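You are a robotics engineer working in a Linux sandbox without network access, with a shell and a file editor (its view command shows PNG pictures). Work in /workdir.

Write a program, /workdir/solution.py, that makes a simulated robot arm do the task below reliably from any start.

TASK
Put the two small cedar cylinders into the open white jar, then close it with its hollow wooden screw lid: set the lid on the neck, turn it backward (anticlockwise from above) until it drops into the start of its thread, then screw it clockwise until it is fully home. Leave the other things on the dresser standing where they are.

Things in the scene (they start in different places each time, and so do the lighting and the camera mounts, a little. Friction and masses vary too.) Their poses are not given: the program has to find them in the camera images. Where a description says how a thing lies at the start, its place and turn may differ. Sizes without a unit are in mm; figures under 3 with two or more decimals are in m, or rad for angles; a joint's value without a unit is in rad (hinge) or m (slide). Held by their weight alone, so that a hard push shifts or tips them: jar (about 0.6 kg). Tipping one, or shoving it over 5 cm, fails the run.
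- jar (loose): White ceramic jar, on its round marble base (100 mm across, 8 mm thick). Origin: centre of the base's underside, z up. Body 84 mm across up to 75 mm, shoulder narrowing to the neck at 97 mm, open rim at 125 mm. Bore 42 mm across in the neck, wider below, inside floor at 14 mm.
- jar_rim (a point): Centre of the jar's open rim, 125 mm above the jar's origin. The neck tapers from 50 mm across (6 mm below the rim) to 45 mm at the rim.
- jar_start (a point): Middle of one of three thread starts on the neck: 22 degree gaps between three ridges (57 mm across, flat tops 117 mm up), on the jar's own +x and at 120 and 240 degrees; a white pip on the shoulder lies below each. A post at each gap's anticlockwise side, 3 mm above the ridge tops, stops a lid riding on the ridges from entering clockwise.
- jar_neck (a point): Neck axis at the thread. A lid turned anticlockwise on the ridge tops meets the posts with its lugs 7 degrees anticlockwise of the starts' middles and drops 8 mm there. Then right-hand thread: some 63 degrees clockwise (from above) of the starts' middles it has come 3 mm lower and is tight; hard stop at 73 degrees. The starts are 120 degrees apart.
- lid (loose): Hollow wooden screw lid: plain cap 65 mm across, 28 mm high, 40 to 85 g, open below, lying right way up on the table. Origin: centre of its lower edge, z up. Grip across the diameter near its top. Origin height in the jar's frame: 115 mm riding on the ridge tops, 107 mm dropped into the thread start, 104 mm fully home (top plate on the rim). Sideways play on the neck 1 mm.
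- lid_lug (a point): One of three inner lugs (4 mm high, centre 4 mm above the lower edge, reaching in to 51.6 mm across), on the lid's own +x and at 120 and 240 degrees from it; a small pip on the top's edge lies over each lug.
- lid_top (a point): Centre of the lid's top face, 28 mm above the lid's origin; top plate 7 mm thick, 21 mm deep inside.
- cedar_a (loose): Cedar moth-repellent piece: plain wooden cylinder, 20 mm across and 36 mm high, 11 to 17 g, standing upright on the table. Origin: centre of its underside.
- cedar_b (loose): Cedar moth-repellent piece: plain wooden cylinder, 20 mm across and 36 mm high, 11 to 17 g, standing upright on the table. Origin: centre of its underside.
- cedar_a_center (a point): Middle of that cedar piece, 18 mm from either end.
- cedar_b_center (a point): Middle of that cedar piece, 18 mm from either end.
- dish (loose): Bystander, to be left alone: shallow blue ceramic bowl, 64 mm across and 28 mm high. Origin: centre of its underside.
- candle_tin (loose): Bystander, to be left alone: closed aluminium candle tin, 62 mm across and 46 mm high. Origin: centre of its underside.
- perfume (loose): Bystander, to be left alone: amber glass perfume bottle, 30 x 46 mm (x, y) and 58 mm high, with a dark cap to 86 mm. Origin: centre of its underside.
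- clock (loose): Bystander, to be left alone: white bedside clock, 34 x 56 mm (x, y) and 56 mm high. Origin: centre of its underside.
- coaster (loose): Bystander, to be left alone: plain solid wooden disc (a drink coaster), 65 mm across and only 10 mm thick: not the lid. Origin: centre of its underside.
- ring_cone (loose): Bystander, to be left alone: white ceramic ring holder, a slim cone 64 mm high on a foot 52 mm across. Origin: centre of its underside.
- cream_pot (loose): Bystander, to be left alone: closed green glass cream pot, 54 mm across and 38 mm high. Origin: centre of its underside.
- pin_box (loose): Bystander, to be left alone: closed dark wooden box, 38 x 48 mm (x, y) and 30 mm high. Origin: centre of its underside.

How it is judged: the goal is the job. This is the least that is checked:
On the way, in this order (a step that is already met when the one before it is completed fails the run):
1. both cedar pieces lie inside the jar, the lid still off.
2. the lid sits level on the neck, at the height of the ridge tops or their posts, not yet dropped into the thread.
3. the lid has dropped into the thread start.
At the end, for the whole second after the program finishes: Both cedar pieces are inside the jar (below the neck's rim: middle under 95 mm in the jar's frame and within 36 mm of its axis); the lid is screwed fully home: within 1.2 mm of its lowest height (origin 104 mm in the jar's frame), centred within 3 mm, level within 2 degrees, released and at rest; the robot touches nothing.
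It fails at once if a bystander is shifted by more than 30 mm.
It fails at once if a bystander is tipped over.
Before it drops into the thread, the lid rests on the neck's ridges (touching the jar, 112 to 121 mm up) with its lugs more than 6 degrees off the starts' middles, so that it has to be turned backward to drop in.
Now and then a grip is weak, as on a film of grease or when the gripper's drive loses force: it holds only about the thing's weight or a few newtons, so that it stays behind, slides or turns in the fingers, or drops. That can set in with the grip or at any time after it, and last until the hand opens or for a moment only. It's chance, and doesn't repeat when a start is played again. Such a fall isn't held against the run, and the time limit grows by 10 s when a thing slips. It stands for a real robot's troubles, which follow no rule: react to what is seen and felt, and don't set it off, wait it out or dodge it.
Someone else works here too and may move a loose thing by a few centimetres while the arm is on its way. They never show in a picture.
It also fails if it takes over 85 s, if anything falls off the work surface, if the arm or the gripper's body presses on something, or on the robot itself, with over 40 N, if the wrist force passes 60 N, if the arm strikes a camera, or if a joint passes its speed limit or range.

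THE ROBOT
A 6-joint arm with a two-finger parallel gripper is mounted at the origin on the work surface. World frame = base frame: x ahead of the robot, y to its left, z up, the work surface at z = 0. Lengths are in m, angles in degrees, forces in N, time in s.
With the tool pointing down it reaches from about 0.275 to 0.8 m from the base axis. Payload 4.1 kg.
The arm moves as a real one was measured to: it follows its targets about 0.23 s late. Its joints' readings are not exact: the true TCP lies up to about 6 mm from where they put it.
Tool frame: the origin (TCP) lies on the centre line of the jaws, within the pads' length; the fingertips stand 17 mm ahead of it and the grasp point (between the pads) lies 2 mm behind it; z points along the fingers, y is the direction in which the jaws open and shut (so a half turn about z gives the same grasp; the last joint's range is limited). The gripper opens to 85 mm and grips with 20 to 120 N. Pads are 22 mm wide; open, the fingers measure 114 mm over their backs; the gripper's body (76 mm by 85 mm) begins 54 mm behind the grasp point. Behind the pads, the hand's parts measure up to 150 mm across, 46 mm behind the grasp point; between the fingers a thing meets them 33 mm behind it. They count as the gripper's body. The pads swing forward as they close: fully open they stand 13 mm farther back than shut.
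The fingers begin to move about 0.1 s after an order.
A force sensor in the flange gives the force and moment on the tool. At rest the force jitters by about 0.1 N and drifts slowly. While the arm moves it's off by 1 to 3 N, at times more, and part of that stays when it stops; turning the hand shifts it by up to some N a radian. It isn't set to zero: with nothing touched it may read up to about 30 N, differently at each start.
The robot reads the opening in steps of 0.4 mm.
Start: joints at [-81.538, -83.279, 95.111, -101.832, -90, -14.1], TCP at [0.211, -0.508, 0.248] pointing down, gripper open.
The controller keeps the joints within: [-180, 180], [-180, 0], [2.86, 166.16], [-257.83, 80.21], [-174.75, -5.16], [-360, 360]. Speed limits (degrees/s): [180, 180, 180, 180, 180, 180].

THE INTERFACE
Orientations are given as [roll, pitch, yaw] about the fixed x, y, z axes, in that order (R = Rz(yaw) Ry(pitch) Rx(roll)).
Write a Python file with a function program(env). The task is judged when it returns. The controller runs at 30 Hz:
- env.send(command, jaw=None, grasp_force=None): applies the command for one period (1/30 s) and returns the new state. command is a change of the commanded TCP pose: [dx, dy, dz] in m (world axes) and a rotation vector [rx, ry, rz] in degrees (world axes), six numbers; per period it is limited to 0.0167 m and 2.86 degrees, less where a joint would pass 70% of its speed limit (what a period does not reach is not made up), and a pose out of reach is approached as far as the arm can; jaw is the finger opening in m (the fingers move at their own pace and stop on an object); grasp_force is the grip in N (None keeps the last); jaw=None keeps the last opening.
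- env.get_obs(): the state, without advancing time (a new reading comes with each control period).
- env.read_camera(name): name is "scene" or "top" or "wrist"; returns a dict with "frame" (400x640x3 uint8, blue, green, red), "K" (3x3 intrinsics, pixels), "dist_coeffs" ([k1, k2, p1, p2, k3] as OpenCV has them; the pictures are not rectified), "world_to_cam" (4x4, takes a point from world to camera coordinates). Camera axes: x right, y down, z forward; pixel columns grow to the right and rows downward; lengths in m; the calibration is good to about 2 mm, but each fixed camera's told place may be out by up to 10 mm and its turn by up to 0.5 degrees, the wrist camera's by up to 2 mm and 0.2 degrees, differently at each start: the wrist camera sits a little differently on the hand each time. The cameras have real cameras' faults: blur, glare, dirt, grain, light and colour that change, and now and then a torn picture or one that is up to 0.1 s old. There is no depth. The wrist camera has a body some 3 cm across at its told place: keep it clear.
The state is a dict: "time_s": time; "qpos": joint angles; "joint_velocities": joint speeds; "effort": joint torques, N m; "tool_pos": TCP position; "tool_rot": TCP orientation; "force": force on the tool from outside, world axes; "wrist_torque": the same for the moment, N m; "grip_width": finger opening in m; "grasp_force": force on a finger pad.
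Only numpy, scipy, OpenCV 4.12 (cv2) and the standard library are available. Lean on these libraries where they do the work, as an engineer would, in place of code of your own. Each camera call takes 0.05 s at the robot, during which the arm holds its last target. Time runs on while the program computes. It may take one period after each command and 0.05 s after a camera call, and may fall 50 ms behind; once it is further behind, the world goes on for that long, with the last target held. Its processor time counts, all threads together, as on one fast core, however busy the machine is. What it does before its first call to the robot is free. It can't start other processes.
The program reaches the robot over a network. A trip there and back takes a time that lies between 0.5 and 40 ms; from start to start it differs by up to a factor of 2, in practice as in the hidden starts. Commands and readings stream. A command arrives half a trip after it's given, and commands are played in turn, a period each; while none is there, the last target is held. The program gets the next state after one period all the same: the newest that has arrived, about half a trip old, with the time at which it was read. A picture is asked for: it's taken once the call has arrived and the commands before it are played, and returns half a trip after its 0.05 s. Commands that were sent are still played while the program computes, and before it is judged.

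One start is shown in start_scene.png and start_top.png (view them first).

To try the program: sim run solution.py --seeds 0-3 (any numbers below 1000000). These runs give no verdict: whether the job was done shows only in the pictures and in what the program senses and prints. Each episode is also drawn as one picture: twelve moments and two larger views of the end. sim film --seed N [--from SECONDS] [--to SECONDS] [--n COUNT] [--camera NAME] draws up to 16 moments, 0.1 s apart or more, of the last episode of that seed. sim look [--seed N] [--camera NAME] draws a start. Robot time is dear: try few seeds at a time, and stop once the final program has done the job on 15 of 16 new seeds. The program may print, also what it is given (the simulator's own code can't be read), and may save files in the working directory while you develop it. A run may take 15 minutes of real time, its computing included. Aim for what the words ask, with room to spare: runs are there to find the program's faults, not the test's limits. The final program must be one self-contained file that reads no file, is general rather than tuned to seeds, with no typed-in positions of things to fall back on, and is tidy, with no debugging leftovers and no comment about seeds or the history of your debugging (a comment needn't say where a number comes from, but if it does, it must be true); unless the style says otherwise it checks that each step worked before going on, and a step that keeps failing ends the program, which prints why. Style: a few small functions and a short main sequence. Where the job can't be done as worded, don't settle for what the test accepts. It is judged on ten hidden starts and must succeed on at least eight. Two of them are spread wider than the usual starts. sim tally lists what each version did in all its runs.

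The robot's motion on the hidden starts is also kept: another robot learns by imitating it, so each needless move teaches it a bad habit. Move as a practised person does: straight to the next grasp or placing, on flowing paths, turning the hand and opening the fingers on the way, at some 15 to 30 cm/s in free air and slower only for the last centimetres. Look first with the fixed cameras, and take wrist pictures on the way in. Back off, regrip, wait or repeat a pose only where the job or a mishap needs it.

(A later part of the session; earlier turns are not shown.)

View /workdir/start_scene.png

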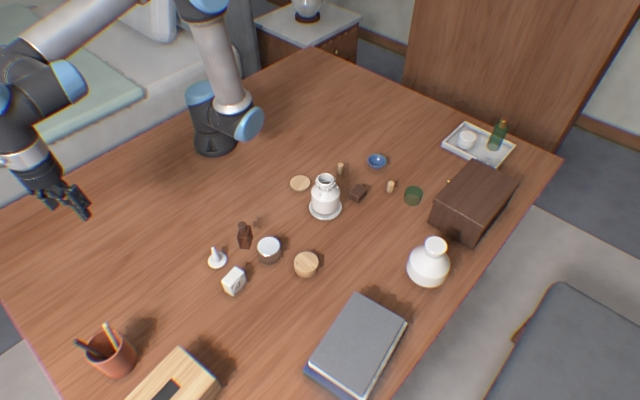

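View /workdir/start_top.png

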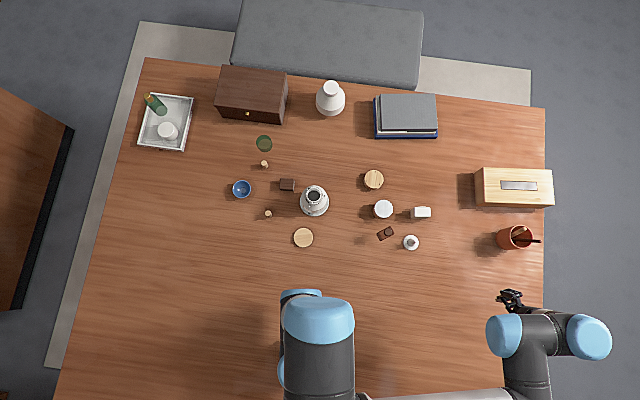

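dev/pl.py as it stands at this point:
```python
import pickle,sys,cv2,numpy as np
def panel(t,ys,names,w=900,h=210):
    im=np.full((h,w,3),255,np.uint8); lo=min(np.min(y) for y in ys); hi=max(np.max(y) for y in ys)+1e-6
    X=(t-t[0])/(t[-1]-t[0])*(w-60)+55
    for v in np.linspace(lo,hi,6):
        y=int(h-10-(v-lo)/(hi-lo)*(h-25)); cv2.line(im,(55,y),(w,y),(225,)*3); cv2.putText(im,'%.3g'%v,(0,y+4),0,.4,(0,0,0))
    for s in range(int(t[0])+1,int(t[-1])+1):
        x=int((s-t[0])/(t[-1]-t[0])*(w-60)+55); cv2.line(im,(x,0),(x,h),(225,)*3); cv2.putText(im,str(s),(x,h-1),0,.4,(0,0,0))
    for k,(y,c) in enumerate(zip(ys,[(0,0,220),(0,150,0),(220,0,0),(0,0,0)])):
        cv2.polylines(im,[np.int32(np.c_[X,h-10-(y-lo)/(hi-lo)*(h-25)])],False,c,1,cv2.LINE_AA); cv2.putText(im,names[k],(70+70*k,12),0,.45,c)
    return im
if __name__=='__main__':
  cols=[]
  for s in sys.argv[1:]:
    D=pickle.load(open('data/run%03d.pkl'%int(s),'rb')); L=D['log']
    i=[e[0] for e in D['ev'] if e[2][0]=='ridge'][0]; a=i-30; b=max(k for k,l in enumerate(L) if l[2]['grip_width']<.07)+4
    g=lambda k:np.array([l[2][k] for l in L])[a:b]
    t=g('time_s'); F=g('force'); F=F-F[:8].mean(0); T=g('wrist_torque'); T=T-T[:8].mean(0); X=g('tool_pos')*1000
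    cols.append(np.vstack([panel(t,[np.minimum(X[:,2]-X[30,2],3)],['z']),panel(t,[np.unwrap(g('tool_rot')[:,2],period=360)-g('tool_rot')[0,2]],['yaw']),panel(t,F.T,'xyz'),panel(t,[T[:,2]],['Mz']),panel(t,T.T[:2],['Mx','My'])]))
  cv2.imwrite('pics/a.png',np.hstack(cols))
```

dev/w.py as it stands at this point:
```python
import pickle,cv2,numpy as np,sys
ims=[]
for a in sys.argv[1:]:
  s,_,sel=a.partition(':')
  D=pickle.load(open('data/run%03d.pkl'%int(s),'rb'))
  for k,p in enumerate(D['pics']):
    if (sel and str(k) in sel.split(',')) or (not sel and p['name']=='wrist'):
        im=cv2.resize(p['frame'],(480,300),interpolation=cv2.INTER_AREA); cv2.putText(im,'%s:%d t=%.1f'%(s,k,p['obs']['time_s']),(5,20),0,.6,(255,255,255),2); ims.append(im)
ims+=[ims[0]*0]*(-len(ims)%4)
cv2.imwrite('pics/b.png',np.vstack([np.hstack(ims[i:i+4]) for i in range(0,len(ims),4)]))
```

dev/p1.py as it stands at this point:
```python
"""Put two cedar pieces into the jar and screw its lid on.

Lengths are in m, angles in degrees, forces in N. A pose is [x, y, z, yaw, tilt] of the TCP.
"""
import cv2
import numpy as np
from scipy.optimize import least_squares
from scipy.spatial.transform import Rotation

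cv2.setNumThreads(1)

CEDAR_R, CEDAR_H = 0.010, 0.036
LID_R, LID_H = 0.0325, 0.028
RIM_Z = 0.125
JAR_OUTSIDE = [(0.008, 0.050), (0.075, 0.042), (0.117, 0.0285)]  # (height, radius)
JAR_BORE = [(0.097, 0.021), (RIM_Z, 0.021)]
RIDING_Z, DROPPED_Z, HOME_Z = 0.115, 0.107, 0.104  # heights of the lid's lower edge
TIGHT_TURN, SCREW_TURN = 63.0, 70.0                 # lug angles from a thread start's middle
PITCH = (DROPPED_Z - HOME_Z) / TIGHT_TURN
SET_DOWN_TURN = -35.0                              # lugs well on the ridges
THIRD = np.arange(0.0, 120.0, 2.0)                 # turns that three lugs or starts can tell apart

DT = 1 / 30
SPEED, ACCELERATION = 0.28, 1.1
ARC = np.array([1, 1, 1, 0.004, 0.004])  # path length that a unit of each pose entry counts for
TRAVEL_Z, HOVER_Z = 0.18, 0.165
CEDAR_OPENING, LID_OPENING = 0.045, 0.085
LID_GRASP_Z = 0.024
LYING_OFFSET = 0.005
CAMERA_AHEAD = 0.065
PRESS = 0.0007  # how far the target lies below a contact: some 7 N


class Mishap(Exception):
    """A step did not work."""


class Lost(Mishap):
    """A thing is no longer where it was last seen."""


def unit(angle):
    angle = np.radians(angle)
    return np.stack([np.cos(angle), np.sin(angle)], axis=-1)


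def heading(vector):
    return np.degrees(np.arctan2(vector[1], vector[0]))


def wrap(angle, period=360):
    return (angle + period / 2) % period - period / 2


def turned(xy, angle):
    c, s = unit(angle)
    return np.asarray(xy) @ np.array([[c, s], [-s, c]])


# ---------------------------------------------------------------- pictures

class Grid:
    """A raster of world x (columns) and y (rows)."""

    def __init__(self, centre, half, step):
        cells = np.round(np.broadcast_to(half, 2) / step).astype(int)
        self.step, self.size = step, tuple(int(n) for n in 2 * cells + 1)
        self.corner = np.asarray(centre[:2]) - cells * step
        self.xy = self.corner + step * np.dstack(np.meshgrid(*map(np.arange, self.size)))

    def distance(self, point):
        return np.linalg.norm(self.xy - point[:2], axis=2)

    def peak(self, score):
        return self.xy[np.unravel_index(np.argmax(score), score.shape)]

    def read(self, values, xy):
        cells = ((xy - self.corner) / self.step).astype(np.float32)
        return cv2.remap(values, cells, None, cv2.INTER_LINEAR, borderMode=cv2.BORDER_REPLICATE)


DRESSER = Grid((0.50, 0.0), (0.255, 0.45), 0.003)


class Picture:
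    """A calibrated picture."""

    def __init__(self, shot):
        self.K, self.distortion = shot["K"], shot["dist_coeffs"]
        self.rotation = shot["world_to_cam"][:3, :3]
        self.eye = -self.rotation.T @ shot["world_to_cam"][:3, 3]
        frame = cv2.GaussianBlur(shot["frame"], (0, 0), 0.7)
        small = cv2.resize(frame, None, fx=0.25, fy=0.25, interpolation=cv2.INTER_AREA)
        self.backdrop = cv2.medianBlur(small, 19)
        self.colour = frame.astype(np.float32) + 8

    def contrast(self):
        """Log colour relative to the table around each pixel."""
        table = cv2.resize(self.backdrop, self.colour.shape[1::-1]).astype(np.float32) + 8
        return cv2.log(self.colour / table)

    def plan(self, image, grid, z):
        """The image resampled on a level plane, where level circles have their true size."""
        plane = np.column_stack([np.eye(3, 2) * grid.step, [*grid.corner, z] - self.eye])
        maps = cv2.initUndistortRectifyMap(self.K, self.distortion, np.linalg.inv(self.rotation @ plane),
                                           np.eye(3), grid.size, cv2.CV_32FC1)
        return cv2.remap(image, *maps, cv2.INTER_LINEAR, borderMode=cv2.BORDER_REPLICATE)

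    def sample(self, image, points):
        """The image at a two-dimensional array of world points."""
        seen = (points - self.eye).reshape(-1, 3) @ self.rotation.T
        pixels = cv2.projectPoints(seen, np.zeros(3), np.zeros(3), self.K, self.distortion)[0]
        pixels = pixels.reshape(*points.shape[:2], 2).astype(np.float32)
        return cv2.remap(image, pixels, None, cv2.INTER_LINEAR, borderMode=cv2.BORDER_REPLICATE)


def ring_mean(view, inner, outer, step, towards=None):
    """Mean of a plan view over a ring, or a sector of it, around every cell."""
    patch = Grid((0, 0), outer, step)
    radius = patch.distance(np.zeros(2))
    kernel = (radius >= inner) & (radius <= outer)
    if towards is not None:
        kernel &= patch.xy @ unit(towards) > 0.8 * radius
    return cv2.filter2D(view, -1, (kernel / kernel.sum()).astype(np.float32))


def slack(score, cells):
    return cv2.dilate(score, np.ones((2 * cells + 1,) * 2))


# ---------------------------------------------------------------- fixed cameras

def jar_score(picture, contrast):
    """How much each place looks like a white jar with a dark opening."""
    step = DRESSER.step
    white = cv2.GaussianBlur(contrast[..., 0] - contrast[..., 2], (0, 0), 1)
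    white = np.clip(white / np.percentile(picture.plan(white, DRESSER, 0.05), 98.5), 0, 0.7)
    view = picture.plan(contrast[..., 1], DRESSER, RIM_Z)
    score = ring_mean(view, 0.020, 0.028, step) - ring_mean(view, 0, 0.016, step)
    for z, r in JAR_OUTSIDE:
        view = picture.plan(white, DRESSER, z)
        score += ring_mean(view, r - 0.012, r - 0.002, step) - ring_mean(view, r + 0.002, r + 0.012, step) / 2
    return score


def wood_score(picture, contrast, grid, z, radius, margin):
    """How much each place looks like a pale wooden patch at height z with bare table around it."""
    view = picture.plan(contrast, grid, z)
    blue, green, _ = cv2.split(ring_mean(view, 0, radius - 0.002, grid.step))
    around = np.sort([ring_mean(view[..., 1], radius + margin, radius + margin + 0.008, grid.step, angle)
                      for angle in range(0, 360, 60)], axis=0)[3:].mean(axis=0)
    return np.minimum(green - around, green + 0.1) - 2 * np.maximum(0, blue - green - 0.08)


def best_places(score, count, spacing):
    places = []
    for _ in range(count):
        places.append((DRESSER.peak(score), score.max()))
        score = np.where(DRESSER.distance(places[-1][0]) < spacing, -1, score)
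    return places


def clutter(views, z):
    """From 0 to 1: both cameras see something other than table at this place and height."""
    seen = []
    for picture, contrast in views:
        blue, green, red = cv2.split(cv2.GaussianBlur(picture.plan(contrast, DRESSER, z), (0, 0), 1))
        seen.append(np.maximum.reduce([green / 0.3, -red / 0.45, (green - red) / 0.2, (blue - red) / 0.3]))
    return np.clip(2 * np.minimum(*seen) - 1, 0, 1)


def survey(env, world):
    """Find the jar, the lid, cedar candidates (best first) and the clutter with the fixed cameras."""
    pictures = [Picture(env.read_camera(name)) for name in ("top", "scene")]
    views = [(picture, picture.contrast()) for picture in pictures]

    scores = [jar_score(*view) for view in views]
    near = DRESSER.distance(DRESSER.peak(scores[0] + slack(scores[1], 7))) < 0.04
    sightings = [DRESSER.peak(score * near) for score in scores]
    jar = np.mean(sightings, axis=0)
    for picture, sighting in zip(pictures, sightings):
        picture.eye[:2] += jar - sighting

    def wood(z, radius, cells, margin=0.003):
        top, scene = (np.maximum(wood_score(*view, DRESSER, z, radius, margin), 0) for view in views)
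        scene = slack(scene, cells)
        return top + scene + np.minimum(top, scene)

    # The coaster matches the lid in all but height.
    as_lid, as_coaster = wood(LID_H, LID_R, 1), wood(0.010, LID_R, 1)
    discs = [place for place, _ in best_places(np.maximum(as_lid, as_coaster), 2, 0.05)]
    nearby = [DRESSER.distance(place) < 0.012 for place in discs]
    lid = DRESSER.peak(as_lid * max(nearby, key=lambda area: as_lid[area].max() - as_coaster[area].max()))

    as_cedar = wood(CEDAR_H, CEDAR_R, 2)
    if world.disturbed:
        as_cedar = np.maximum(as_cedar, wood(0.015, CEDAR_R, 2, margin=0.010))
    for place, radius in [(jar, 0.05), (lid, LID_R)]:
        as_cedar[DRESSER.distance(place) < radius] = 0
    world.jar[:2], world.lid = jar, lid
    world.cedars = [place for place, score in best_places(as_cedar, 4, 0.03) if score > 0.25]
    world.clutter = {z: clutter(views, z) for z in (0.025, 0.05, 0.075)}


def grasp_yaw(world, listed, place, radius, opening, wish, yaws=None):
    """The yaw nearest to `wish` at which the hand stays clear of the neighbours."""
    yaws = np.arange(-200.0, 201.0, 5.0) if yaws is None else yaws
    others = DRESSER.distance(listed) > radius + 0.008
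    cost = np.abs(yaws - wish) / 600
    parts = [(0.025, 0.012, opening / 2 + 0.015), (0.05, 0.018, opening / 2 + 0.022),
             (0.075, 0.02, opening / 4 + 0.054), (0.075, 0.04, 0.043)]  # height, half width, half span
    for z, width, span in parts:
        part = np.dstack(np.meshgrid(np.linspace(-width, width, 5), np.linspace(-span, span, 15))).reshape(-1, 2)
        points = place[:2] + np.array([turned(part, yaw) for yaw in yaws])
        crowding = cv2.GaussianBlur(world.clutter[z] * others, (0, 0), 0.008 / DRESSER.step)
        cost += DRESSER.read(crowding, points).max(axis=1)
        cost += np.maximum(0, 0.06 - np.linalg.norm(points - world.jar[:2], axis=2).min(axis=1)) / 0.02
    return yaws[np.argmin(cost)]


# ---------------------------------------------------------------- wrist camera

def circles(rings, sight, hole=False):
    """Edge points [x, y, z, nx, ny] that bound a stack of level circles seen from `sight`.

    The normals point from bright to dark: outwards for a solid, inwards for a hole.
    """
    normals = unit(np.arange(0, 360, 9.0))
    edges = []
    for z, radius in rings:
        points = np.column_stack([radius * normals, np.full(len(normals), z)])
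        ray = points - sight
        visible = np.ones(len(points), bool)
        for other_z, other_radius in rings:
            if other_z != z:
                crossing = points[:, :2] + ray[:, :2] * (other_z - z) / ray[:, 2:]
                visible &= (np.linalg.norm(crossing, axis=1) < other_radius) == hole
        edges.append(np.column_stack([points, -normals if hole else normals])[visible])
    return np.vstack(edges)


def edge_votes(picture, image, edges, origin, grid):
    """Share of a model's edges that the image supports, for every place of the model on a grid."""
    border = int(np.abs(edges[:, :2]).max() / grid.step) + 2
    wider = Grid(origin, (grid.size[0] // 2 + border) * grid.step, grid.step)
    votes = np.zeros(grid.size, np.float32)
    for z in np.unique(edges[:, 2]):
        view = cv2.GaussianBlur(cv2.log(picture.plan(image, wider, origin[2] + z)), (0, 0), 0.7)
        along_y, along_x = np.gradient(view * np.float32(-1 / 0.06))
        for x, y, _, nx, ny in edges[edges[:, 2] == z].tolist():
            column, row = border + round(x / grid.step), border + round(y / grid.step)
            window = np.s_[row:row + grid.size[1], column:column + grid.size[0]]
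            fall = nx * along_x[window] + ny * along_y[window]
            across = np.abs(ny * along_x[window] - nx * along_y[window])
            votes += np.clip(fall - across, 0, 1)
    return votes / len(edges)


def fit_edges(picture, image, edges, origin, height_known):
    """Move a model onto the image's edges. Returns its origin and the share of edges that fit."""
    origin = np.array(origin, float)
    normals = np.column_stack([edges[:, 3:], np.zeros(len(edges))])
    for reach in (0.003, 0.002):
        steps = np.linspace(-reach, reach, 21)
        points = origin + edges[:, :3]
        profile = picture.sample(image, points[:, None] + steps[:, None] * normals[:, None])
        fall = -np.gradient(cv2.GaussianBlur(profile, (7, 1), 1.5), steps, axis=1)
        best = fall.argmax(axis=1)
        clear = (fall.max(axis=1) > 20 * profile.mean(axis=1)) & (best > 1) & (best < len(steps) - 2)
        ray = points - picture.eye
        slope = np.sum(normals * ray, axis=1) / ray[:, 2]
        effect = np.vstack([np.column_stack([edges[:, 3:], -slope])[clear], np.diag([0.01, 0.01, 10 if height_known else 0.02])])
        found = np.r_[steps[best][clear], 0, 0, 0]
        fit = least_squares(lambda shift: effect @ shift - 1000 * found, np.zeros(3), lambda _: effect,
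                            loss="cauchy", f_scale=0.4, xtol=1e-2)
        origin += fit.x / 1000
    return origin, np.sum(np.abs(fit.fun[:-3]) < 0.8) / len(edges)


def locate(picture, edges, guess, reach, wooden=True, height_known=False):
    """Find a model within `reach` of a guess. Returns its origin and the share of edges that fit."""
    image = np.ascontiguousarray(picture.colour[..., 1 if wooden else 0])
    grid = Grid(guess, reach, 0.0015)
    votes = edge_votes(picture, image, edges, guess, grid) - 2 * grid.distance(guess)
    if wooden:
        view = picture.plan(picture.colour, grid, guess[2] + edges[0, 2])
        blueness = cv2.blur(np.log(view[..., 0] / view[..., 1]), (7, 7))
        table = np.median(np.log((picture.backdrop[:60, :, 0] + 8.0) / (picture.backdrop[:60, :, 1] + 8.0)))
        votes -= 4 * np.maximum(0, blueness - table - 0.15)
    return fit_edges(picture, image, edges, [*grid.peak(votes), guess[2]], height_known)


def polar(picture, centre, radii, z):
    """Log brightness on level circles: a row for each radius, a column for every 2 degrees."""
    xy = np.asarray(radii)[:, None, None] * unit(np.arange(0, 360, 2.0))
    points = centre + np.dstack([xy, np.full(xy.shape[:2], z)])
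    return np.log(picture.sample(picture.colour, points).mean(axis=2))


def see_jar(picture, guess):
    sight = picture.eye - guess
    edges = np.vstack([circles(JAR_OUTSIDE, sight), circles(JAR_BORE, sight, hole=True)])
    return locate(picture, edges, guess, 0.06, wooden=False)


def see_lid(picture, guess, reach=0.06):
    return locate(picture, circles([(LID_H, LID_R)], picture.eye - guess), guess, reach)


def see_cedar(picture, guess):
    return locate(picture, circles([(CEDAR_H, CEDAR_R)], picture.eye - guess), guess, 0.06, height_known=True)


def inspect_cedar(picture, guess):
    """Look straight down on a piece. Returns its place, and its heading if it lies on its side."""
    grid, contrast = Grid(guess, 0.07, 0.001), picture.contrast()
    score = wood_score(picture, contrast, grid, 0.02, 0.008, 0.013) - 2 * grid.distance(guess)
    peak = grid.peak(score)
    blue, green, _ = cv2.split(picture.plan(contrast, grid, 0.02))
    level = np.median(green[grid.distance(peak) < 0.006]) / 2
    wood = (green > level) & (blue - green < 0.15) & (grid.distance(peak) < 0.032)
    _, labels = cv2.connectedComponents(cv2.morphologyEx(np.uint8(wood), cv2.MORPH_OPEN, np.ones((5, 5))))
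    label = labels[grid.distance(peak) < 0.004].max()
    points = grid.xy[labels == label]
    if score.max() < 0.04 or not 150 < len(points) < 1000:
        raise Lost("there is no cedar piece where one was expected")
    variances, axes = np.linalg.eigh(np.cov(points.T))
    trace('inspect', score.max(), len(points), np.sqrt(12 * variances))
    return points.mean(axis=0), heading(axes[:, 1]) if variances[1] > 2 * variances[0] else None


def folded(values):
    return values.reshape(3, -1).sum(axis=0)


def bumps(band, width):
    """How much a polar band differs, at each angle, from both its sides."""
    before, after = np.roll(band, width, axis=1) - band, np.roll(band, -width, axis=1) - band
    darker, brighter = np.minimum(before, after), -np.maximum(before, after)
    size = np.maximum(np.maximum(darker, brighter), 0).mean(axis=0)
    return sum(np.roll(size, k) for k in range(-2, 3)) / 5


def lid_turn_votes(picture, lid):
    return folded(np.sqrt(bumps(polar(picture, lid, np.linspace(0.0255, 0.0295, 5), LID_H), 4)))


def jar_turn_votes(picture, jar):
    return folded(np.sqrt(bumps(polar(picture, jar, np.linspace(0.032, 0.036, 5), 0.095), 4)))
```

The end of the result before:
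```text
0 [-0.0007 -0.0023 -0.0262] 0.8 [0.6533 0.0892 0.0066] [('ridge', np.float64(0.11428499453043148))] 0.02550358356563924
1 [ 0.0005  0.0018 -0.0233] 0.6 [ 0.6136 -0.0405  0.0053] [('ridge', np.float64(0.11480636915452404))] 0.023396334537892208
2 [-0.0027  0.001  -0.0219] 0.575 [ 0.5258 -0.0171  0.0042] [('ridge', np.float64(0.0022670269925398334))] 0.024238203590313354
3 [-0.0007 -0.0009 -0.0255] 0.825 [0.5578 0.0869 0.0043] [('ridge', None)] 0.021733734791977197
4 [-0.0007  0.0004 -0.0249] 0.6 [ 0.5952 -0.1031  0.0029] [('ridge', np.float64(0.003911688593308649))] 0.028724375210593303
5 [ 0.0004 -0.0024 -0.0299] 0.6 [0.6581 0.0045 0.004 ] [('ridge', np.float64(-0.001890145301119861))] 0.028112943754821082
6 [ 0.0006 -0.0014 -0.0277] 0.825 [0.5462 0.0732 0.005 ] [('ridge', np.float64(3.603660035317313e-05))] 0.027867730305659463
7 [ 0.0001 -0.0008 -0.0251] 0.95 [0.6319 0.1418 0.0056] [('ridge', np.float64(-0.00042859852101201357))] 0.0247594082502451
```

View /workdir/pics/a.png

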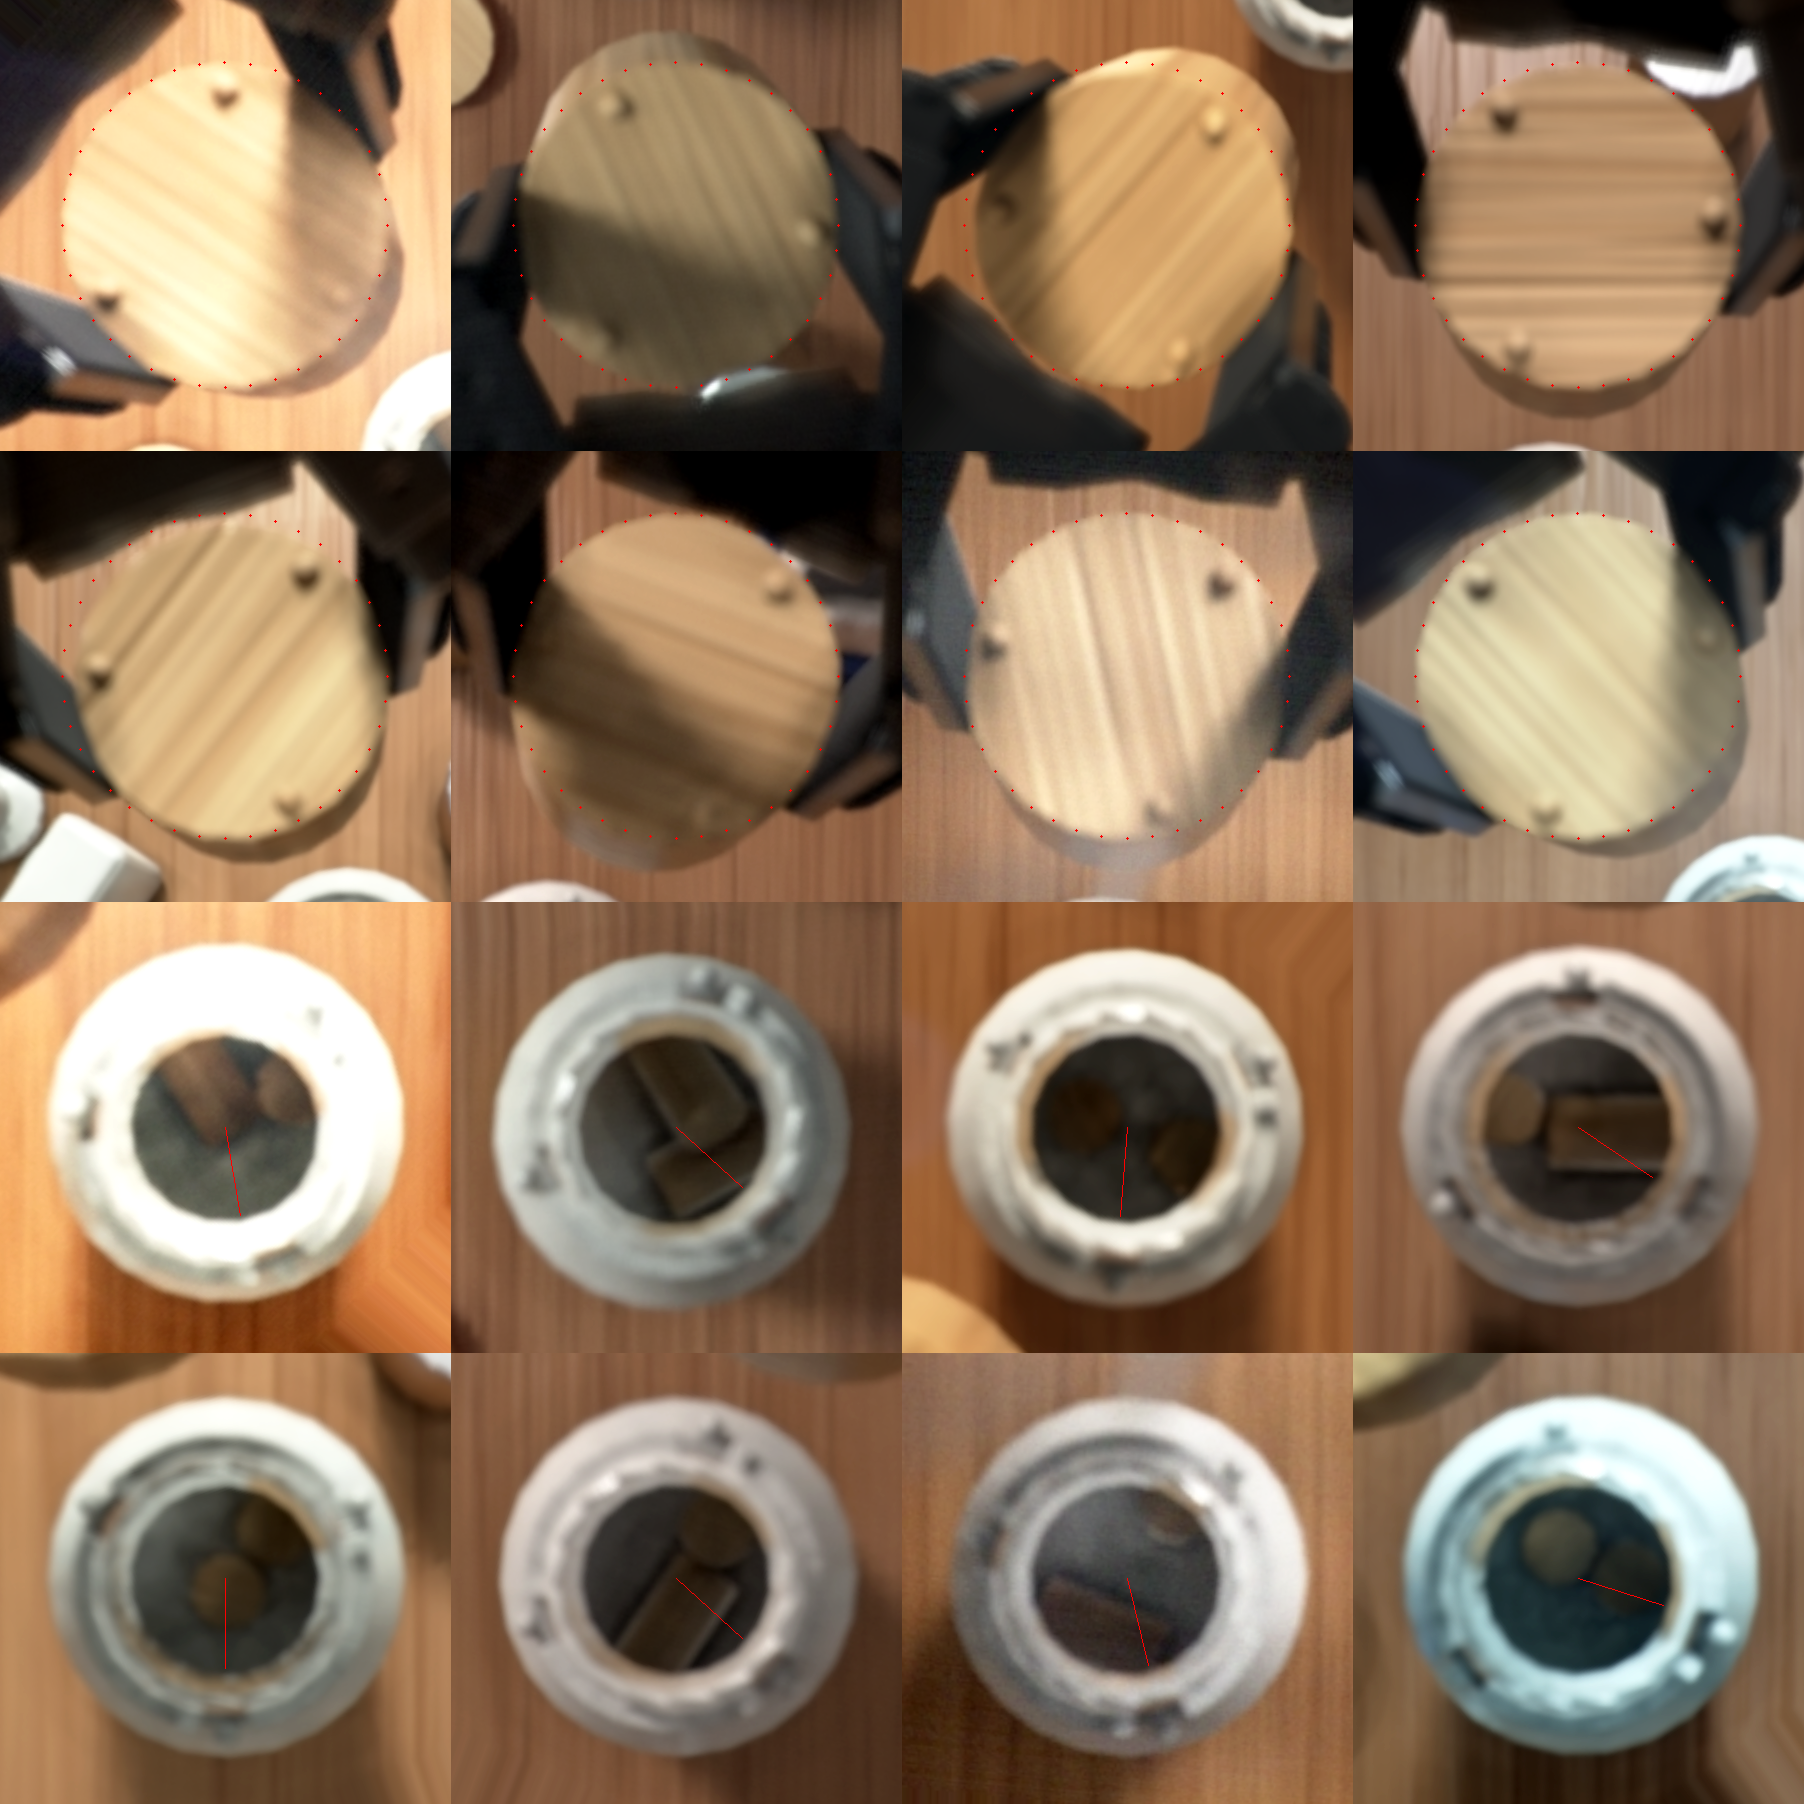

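```bash
cd /workdir; sed -i 's/a=i-30; b=max/a=i-60; b=max/; s/X\[30,2\],3)/X[60,2],14)/' dev/pl.py; python3 dev/pl.py 3 4
```

View /workdir/pics/a.png

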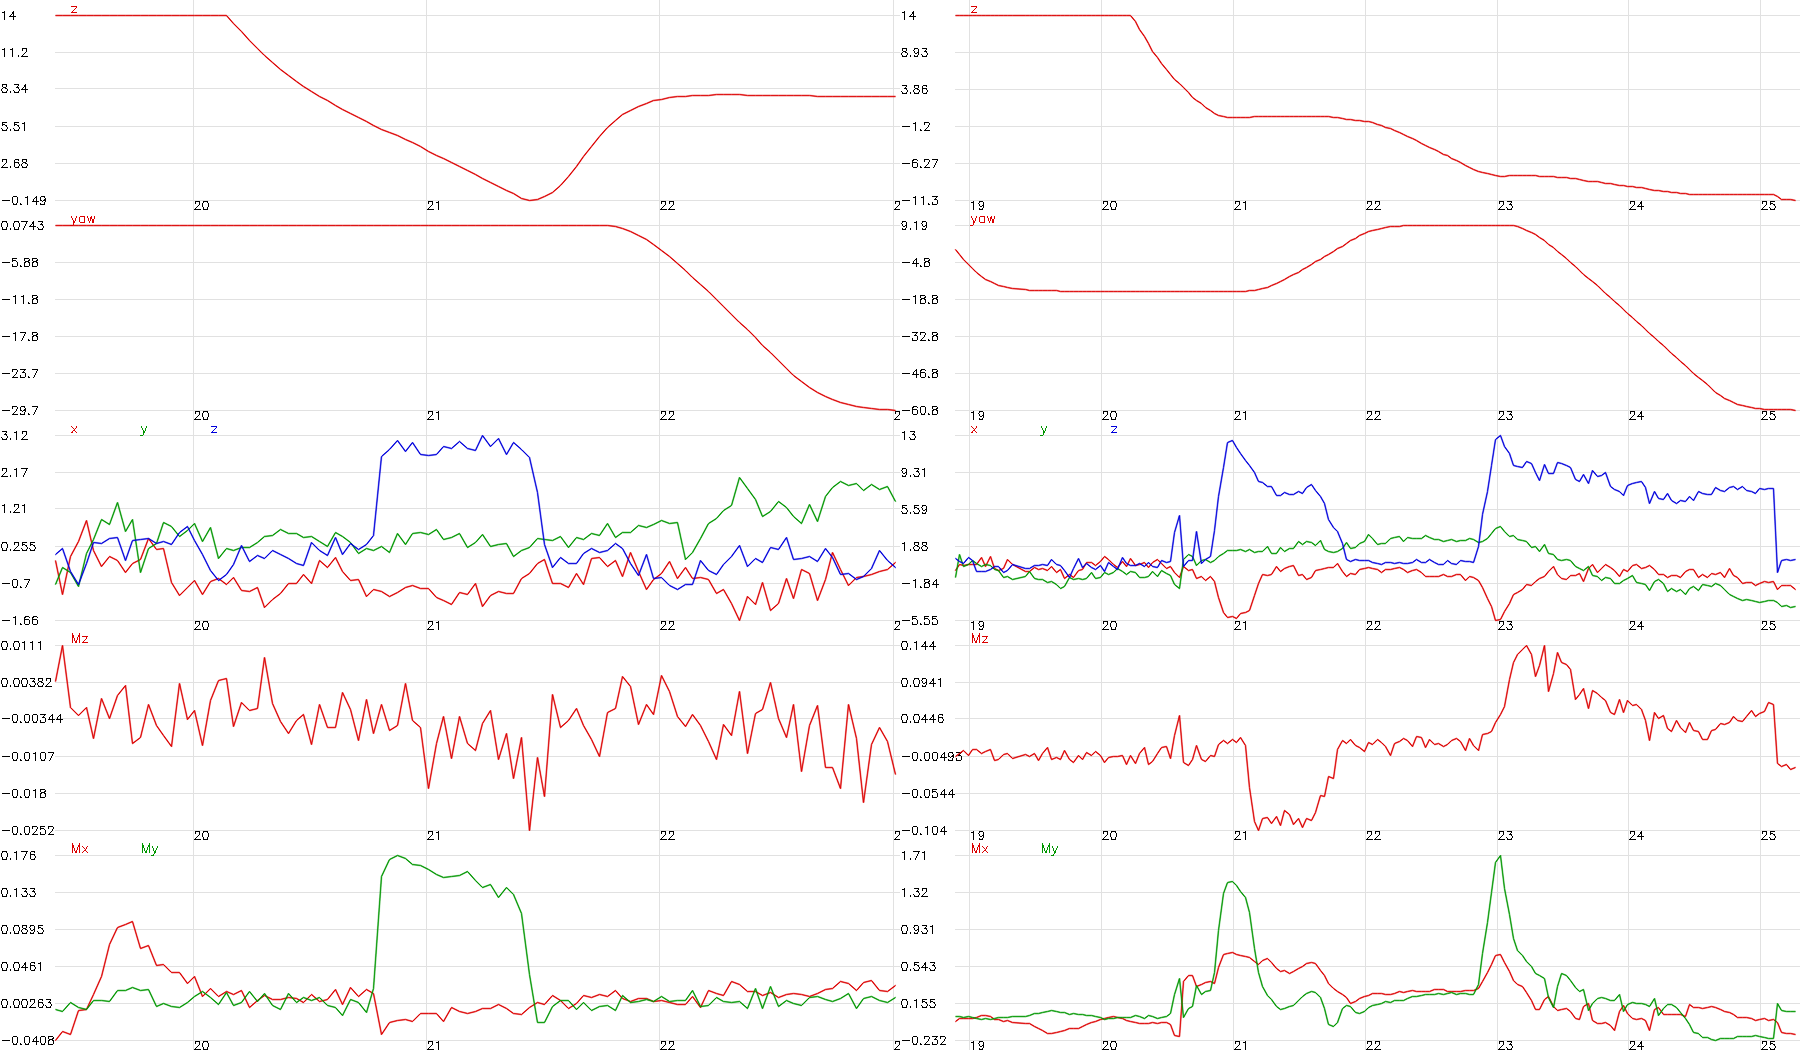

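```bash
cd /workdir; cat > dev/t3.py <<'E'
import pickle,glob,sys,time
exec(open('dev/p1.py').read())
np.set_printoptions(precision=1,suppress=True,linewidth=200)
def fit2(picture, edges, origin, hk):
    origin = np.array(origin, float)
    normals = np.column_stack([edges[:, 3:], np.zeros(len(edges))])
    for reach in (0.0035, 0.002):
        steps = np.linspace(-reach, reach, 21)
        points = origin + edges[:, :3]
        profile = cv2.GaussianBlur(picture.sample(picture.colour, points[:, None] + steps[:, None] * normals[:, None]),(7,1),1.5)
        fall = np.linalg.norm(np.gradient(profile, steps, axis=1),axis=2)
        best = fall.argmax(axis=1)
        clear = (fall.max(axis=1) > 20 * profile.mean(axis=(1,2))) & (best > 1) & (best < len(steps) - 2)
        ray = points - picture.eye
        slope = np.sum(normals * ray, axis=1) / ray[:, 2]
        effect = np.vstack([np.column_stack([edges[:, 3:], -slope])[clear], np.diag([0.01, 0.01, 10 if hk else 0.02])])
        found = np.r_[steps[best][clear], 0, 0, 0]
        fit = least_squares(lambda shift: effect @ shift - 1000 * found, np.zeros(3), lambda _: effect, loss="cauchy", f_scale=0.4, xtol=1e-2)
        origin += fit.x / 1000
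    return origin, np.sum(np.abs(fit.fun[:-3]) < 0.8) / len(edges)
for s in range(8):
    D=pickle.load(open('data/run%03d.pkl'%s,'rb')); L=D['log']
    e=[e for e in D['ev'] if e[2][0]=='hang'][0]; sh=D['pics'][e[1]-1]; p=Picture(sh)
    el=[x for x in D['ev'] if x[2][0]=='lid'][-1]; lid0,_=see_lid(Picture(D['pics'][el[1]-1]),el[2][1])
    k=next(i for i in range(el[0],len(L)) if L[i][2]['grasp_force']>30); o=L[k+2][2]
    hang0=lid0-o['tool_pos']; hang0[:2]=turned(hang0[:2],-o['tool_rot'][2])
    F=np.array([l[2]['force'] for l in L]); dF=F[:,2]-np.r_[F[:6,2],F[:-6,2]]
    h=sh['obs']['tool_pos']; yaw=sh['obs']['tool_rot'][2]; g=h+[0,0,hang0[2]]
    out=[]
    f=lambda r:str(np.r_[turned((r[0]-h)[:2],-yaw),(r[0]-h)[2]]*1000)+' %.2f'%r[1]
    top=circles([(LID_H,LID_R)],p.eye-g); low=circles([(LID_H,LID_R),(0,LID_R)],p.eye-g); low=low[low[:,2]==0]; low=low[low[:,3:]@unit(yaw)>.6]
    both=np.vstack([top,low])
    print(s,hang0*1000,'|',f(locate(p,top,g,.012,height_known=True)),f(fit2(p,top,g,True)),f(fit2(p,both,g,True)),f(fit2(p,both,g,False)),'peak',dF.max().round(1),L[dF.argmax()][2]['time_s'],'gf',min(l[2]['grasp_force'] for l in L[k+3:k+170]))
E
python3 dev/t3.py
```

```text
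0 [ -0.2   0.1 -23.2] | [ -0.2  -2.  -23.3] 0.60 [ -0.5  -2.4 -23.2] 0.62 [ -1.2  -1.7 -23.3] 0.52 [ -2.2  -1.2 -26.4] 0.87 peak 20.1 15.9333 gf 61.717291987733915
1 [ -0.1  -0.4 -23.2] | [ -1.9   0.2 -23.2] 0.60 [ -1.7   0.2 -23.2] 0.70 [ -1.7   0.3 -23.2] 0.75 [ -1.8   0.4 -23.5] 0.75 peak 14.5 16.775 gf 63.749405194830615
2 [  0.2  -0.5 -20.1] | [ -1.5  -2.1 -20.1] 0.65 [  0.3  -0.2 -20.1] 0.33 [ -2.2  -1.6 -20.1] 0.60 [ -3.8  -0.3 -25.1] 0.71 peak 22.9 15.4083 gf 61.27276894636452
3 [  0.2   0.5 -25.8] | [ -0.9   0.8 -25.7] 0.80 [ -0.9   0.7 -25.8] 0.88 [ -0.9   0.7 -25.8] 0.92 [ -0.9   0.7 -25.9] 0.92 peak 21.9 16.9083 gf 20.61829133926949
4 [  0.4   0.3 -29.1] | [ -0.6  -0.1 -29.1] 0.55 [ -0.4  -0.  -29.1] 0.70 [ -0.6   0.  -29.1] 0.79 [ -0.7   0.  -29.7] 0.73 peak 16.7 17.725 gf 63.150373184034834
5 [  0.2   0.4 -27.8] | [ -0.6   0.7 -27.8] 0.60 [ -0.5   0.6 -27.8] 0.70 [ -0.5   0.6 -27.8] 0.73 [ -0.4   0.6 -27.6] 0.73 peak 15.8 16.5083 gf 63.54031396531962
6 [  0.3   0.5 -26.4] | [ -0.7  -0.7 -26.4] 0.72 [ -0.6  -0.7 -26.4] 0.78 [ -0.8  -0.6 -26.4] 0.87 [ -1.2  -0.5 -27.5] 0.85 peak 18.8 14.5833 gf 62.30566658313364
7 [  0.1   0.4 -25.3] | [ -0.8  -0.5 -25.3] 0.95 [ -0.7  -0.6 -25.3] 0.93 [ -0.7  -0.6 -25.3] 0.94 [ -0.5  -0.7 -24.8] 0.92 peak 10.0 24.575 gf 64.81567273149267
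```

```bash
cd /workdir; python3 - <<'E'
s=open('dev/p1.py').read()
s=s.replace("def fit_edges(picture, image, edges, origin, height_known):","def fit_edges(picture, edges, origin, height_known):")
s=s.replace("for reach in (0.003, 0.002):","for reach in (0.0035, 0.0025, 0.002):")
s=s.replace('''        profile = picture.sample(image, points[:, None] + steps[:, None] * normals[:, None])
        fall = -np.gradient(cv2.GaussianBlur(profile, (7, 1), 1.5), steps, axis=1)
        best = fall.argmax(axis=1)
        clear = (fall.max(axis=1) > 20 * profile.mean(axis=1)) &''','''        profile = picture.sample(picture.colour, points[:, None] + steps[:, None] * normals[:, None])
        change = np.linalg.norm(np.gradient(cv2.GaussianBlur(profile, (7, 1), 1.5), steps, axis=1), axis=2)
        best = change.argmax(axis=1)
        clear = (change.max(axis=1) > 25 * profile.mean(axis=(1, 2))) &''')
s=s.replace("fit_edges(picture, image, edges, [*","fit_edges(picture, edges, [*")
s=s.replace('''def edge_votes(''','''def cylinder(radius, height, sight):
    """Edges of an upright cylinder: its whole top, and its foot on the camera's side."""
    foot = circles([(0, radius), (height, radius)], sight)
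    facing = foot[:, 3:] @ sight[:2] > 0.6 * np.linalg.norm(sight[:2])
    return np.vstack([circles([(height, radius)], sight), foot[(foot[:, 2] == 0) & facing]])


def edge_votes(''')
s=s.replace("circles([(LID_H, LID_R)], picture.eye - guess)","cylinder(LID_R, LID_H, picture.eye - guess)").replace("circles([(CEDAR_H, CEDAR_R)], picture.eye - guess)","cylinder(CEDAR_R, CEDAR_H, picture.eye - guess)")
open('dev/p1.py','w').write(s)
E
cat > dev/t4.py <<'E'
import pickle,glob,sys,time
exec(open('dev/p1.py').read())
np.set_printoptions(precision=1,suppress=True,linewidth=200)
rng=np.random.default_rng(0)
for f in sorted(glob.glob('data/run*.pkl')):
    D=pickle.load(open(f,'rb'))
    for name,see in (('cedar piece',see_cedar),('lid',see_lid),('jar',see_jar)):
        o=[]
        for i,k,a in D['ev']:
            if a[0]!=name: continue
            p=Picture(D['pics'][k-1]); g=a[1].copy(); g[2]=0.004
            r,q=see(p,g); bad=[]
            for _ in range(5):
                r2,q2=see(p,g+np.r_[unit(rng.uniform(0,360))*.04,0])
                if np.linalg.norm((r2-r)[:2])>.003: bad.append('%.0fmm@%.2f'%(1000*np.linalg.norm((r2-r)[:2]),q2))
            o.append('%s %.2f %s'%(r*1000,q,' '.join(bad)))
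        print(f[-7:-4],name[:3],' | '.join(o))
E
python3 dev/t4.py
cat > dev/t5.py <<'E'
import pickle,glob,sys,time
exec(open('dev/p1.py').read())
rows=[]
for f in sorted(glob.glob('data/run*.pkl')):
    D=pickle.load(open(f,'rb')); ev=D['ev']
    h=[a for _,_,a in ev if a[0]=='hang'][0]; st=h[-4]
    r=[]
    for i,k,a in ev:
        if a[0]!='jar': continue
        p=Picture(D['pics'][k-1]); j,_=see_jar(p,a[1])
        b=np.vstack([polar(p,j,np.arange(.023,.031,.0005),.117),polar(p,j,np.arange(.028,.040,.0005),.095)])
        b=np.roll(b,30-int(st/2),axis=1); b=np.clip(128+(b-np.median(b))*250,0,255); b[16]=0; b[:3,30::60]=0
        v=np.roll(jar_turn_votes(p,j),30-int(st/2)); v=np.tile(v/v.max()*255,(4,3))
        r.append(cv2.resize(np.vstack([b,v,v[:2]*0]),None,fx=2,fy=4))
    r=[r[0]*0]*(5-len(r))+r[-5:]; rows.append(np.hstack([np.pad(x,((0,0),(0,6))) for x in r]))
cv2.imwrite('pics/a.png',np.vstack(rows).astype(np.uint8))
E
python3 dev/t5.py
```

View /workdir/pics/a.png

```text
000 ced [ 405.8 -136.9    4. ] 0.67  | [ 406.3 -136.9    4. ] 0.75  | [ 628.4 -163.8    4. ] 0.63  | [ 628.1 -163.5    4. ] 0.85 
000 lid [ 399.2 -229.6    7.6] 0.73 95mm@0.23 54mm@0.19 | [ 397.6 -231.     6.5] 0.86 
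000 jar [653.5  90.3   4.7] 0.40  | [653.8  90.2   4.9] 0.50  | [653.3  89.2   6.8] 0.65 
001 ced [523.4 -78.8   4. ] 0.63  | [524.4 -77.9   4. ] 0.59  | [366.7 337.    4. ] 0.48  | [366.7 338.    4. ] 0.73 
001 lid [548.4 171.5   4.8] 0.73  | [548.  173.    4.9] 0.82 
001 jar [613.3 -41.5   5.7] 0.61  | [613.2 -40.8   6.5] 0.54  | [613.6 -40.4   5.3] 0.66 4mm@0.52 4mm@0.50 4mm@0.50
002 ced [ 538.8 -265.6    4. ] 0.62  | [ 538.9 -265.4    4. ] 0.71  | [620.7 229.1   4. ] 0.71  | [621.5 230.4   4. ] 0.90 
002 lid [387.4 176.9   0.8] 0.69  | [387.4 177.2   3.5] 0.79 
002 jar [525.5 -17.7   5.1] 0.56  | [525.1 -17.1   6.1] 0.62  | [526.4 -16.9   4. ] 0.55  | [526.6 -16.6   2.9] 0.59  | [525.8 -17.1   4.3] 0.70 3mm@0.38 4mm@0.45
003 ced [ 617.  -197.5    4. ] 0.48  | [ 620.4 -184.6    4. ] 0.82  | [ 620.3 -184.3    4. ] 0.86  | [458.1 300.2   4. ] 0.56  | [457.5 300.9   4. ] 0.83 
003 lid [ 402.7 -187.4    2.1] 0.73  | [ 402.5 -187.4    4.3] 0.79 
003 jar [558.3  86.7   3.3] 0.62  | [558.2  87.    3.3] 0.66  | [559.1  86.4   3.7] 0.48  | [558.6  86.7   4.6] 0.60  | [557.8  86.9   4.2] 0.72 3mm@0.41 3mm@0.47 3mm@0.43 5mm@0.55
004 ced [632.1 100.9   4. ] 0.59  | [632.3 100.7   4. ] 0.75  | [568.3 249.8   4. ] 0.63  | [568.6 250.    4. ] 0.75 
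004 lid [ 525.1 -241.6    0.2] 0.77  | [ 524.9 -240.8    2. ] 0.77 
004 jar [ 596.1 -104.3    1.7] 0.54  | [ 595.7 -103.6    5.9] 0.70  | [ 596.2 -104.1    2.9] 0.51  | [ 595.8 -103.6    6.1] 0.68  | [ 595.1 -103.1    2.9] 0.69 
005 ced [ 496.1 -122.6    4. ] 0.60  | [ 495.7 -122.1    4. ] 0.79  | [508.4 285.9   4. ] 0.73  | [508.2 286.6   4. ] 0.90 
005 lid [ 490.4 -358.4    0.6] 0.73  | [ 490.2 -357.6    3.3] 0.85 
005 jar [660.7   2.3   3.2] 0.63  | [660.1   2.4   2.7] 0.60  | [659.9   2.7   5.3] 0.54  | [659.3   2.8   6. ] 0.70  | [658.2   4.6   3.9] 0.70 5mm@0.33
006 ced [ 651.4 -210.1    4. ] 0.67  | [ 650.1 -211.2    4. ] 0.81  | [639.1 106.1   4. ] 0.98  | [637.5 105.4   4. ] 0.78 
006 lid [ 501.3 -169.8    4.8] 0.77  | [ 500.9 -169.8    6.1] 0.79 
006 jar [546.4  72.2   9.9] 0.49  | [545.4  72.4   8.1] 0.63  | [546.4  72.2   5.6] 0.56  | [546.   72.5   7.7] 0.69  | [546.2  73.2   5. ] 0.75 
007 ced [442.  314.5   4. ] 0.71  | [442.2 314.    4. ] 0.81 68mm@0.77 | [509.9 318.9   4. ] 0.81  | [510.2 318.6   4. ] 0.77 
007 lid [ 632.7 -252.2    2.6] 0.71  | [ 631.9 -252.     4.9] 0.81 
007 jar [633.3 141.7   4.6] 0.48 6mm@0.50 | [632.2 142.4   8.1] 0.76  | [632.7 141.    5.6] 0.46  | [632.6 141.2   5.7] 0.72  | [631.8 141.8   5.4] 0.72
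```

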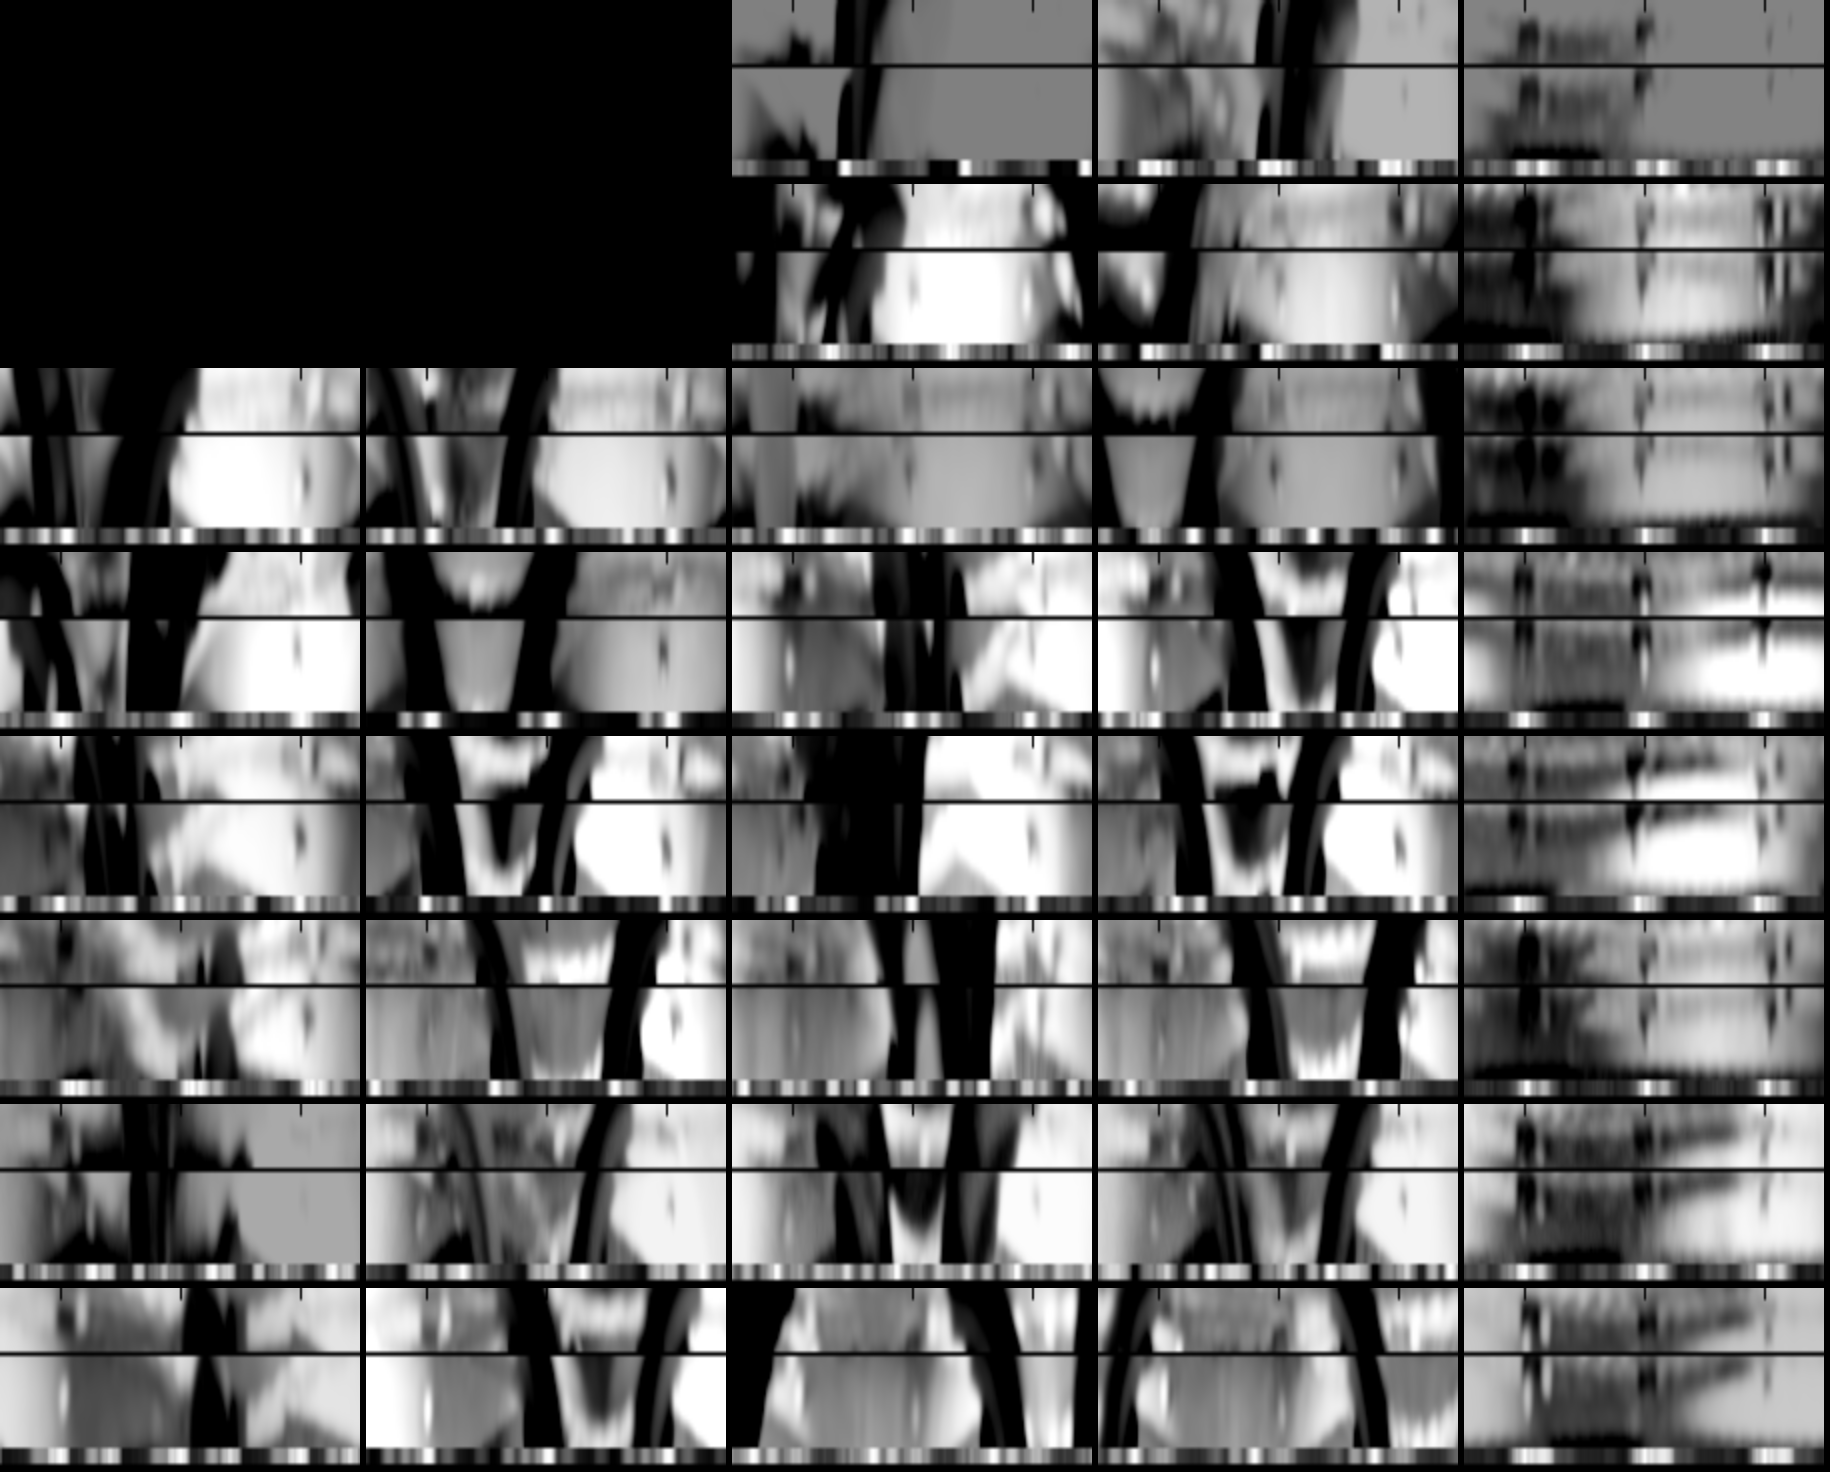

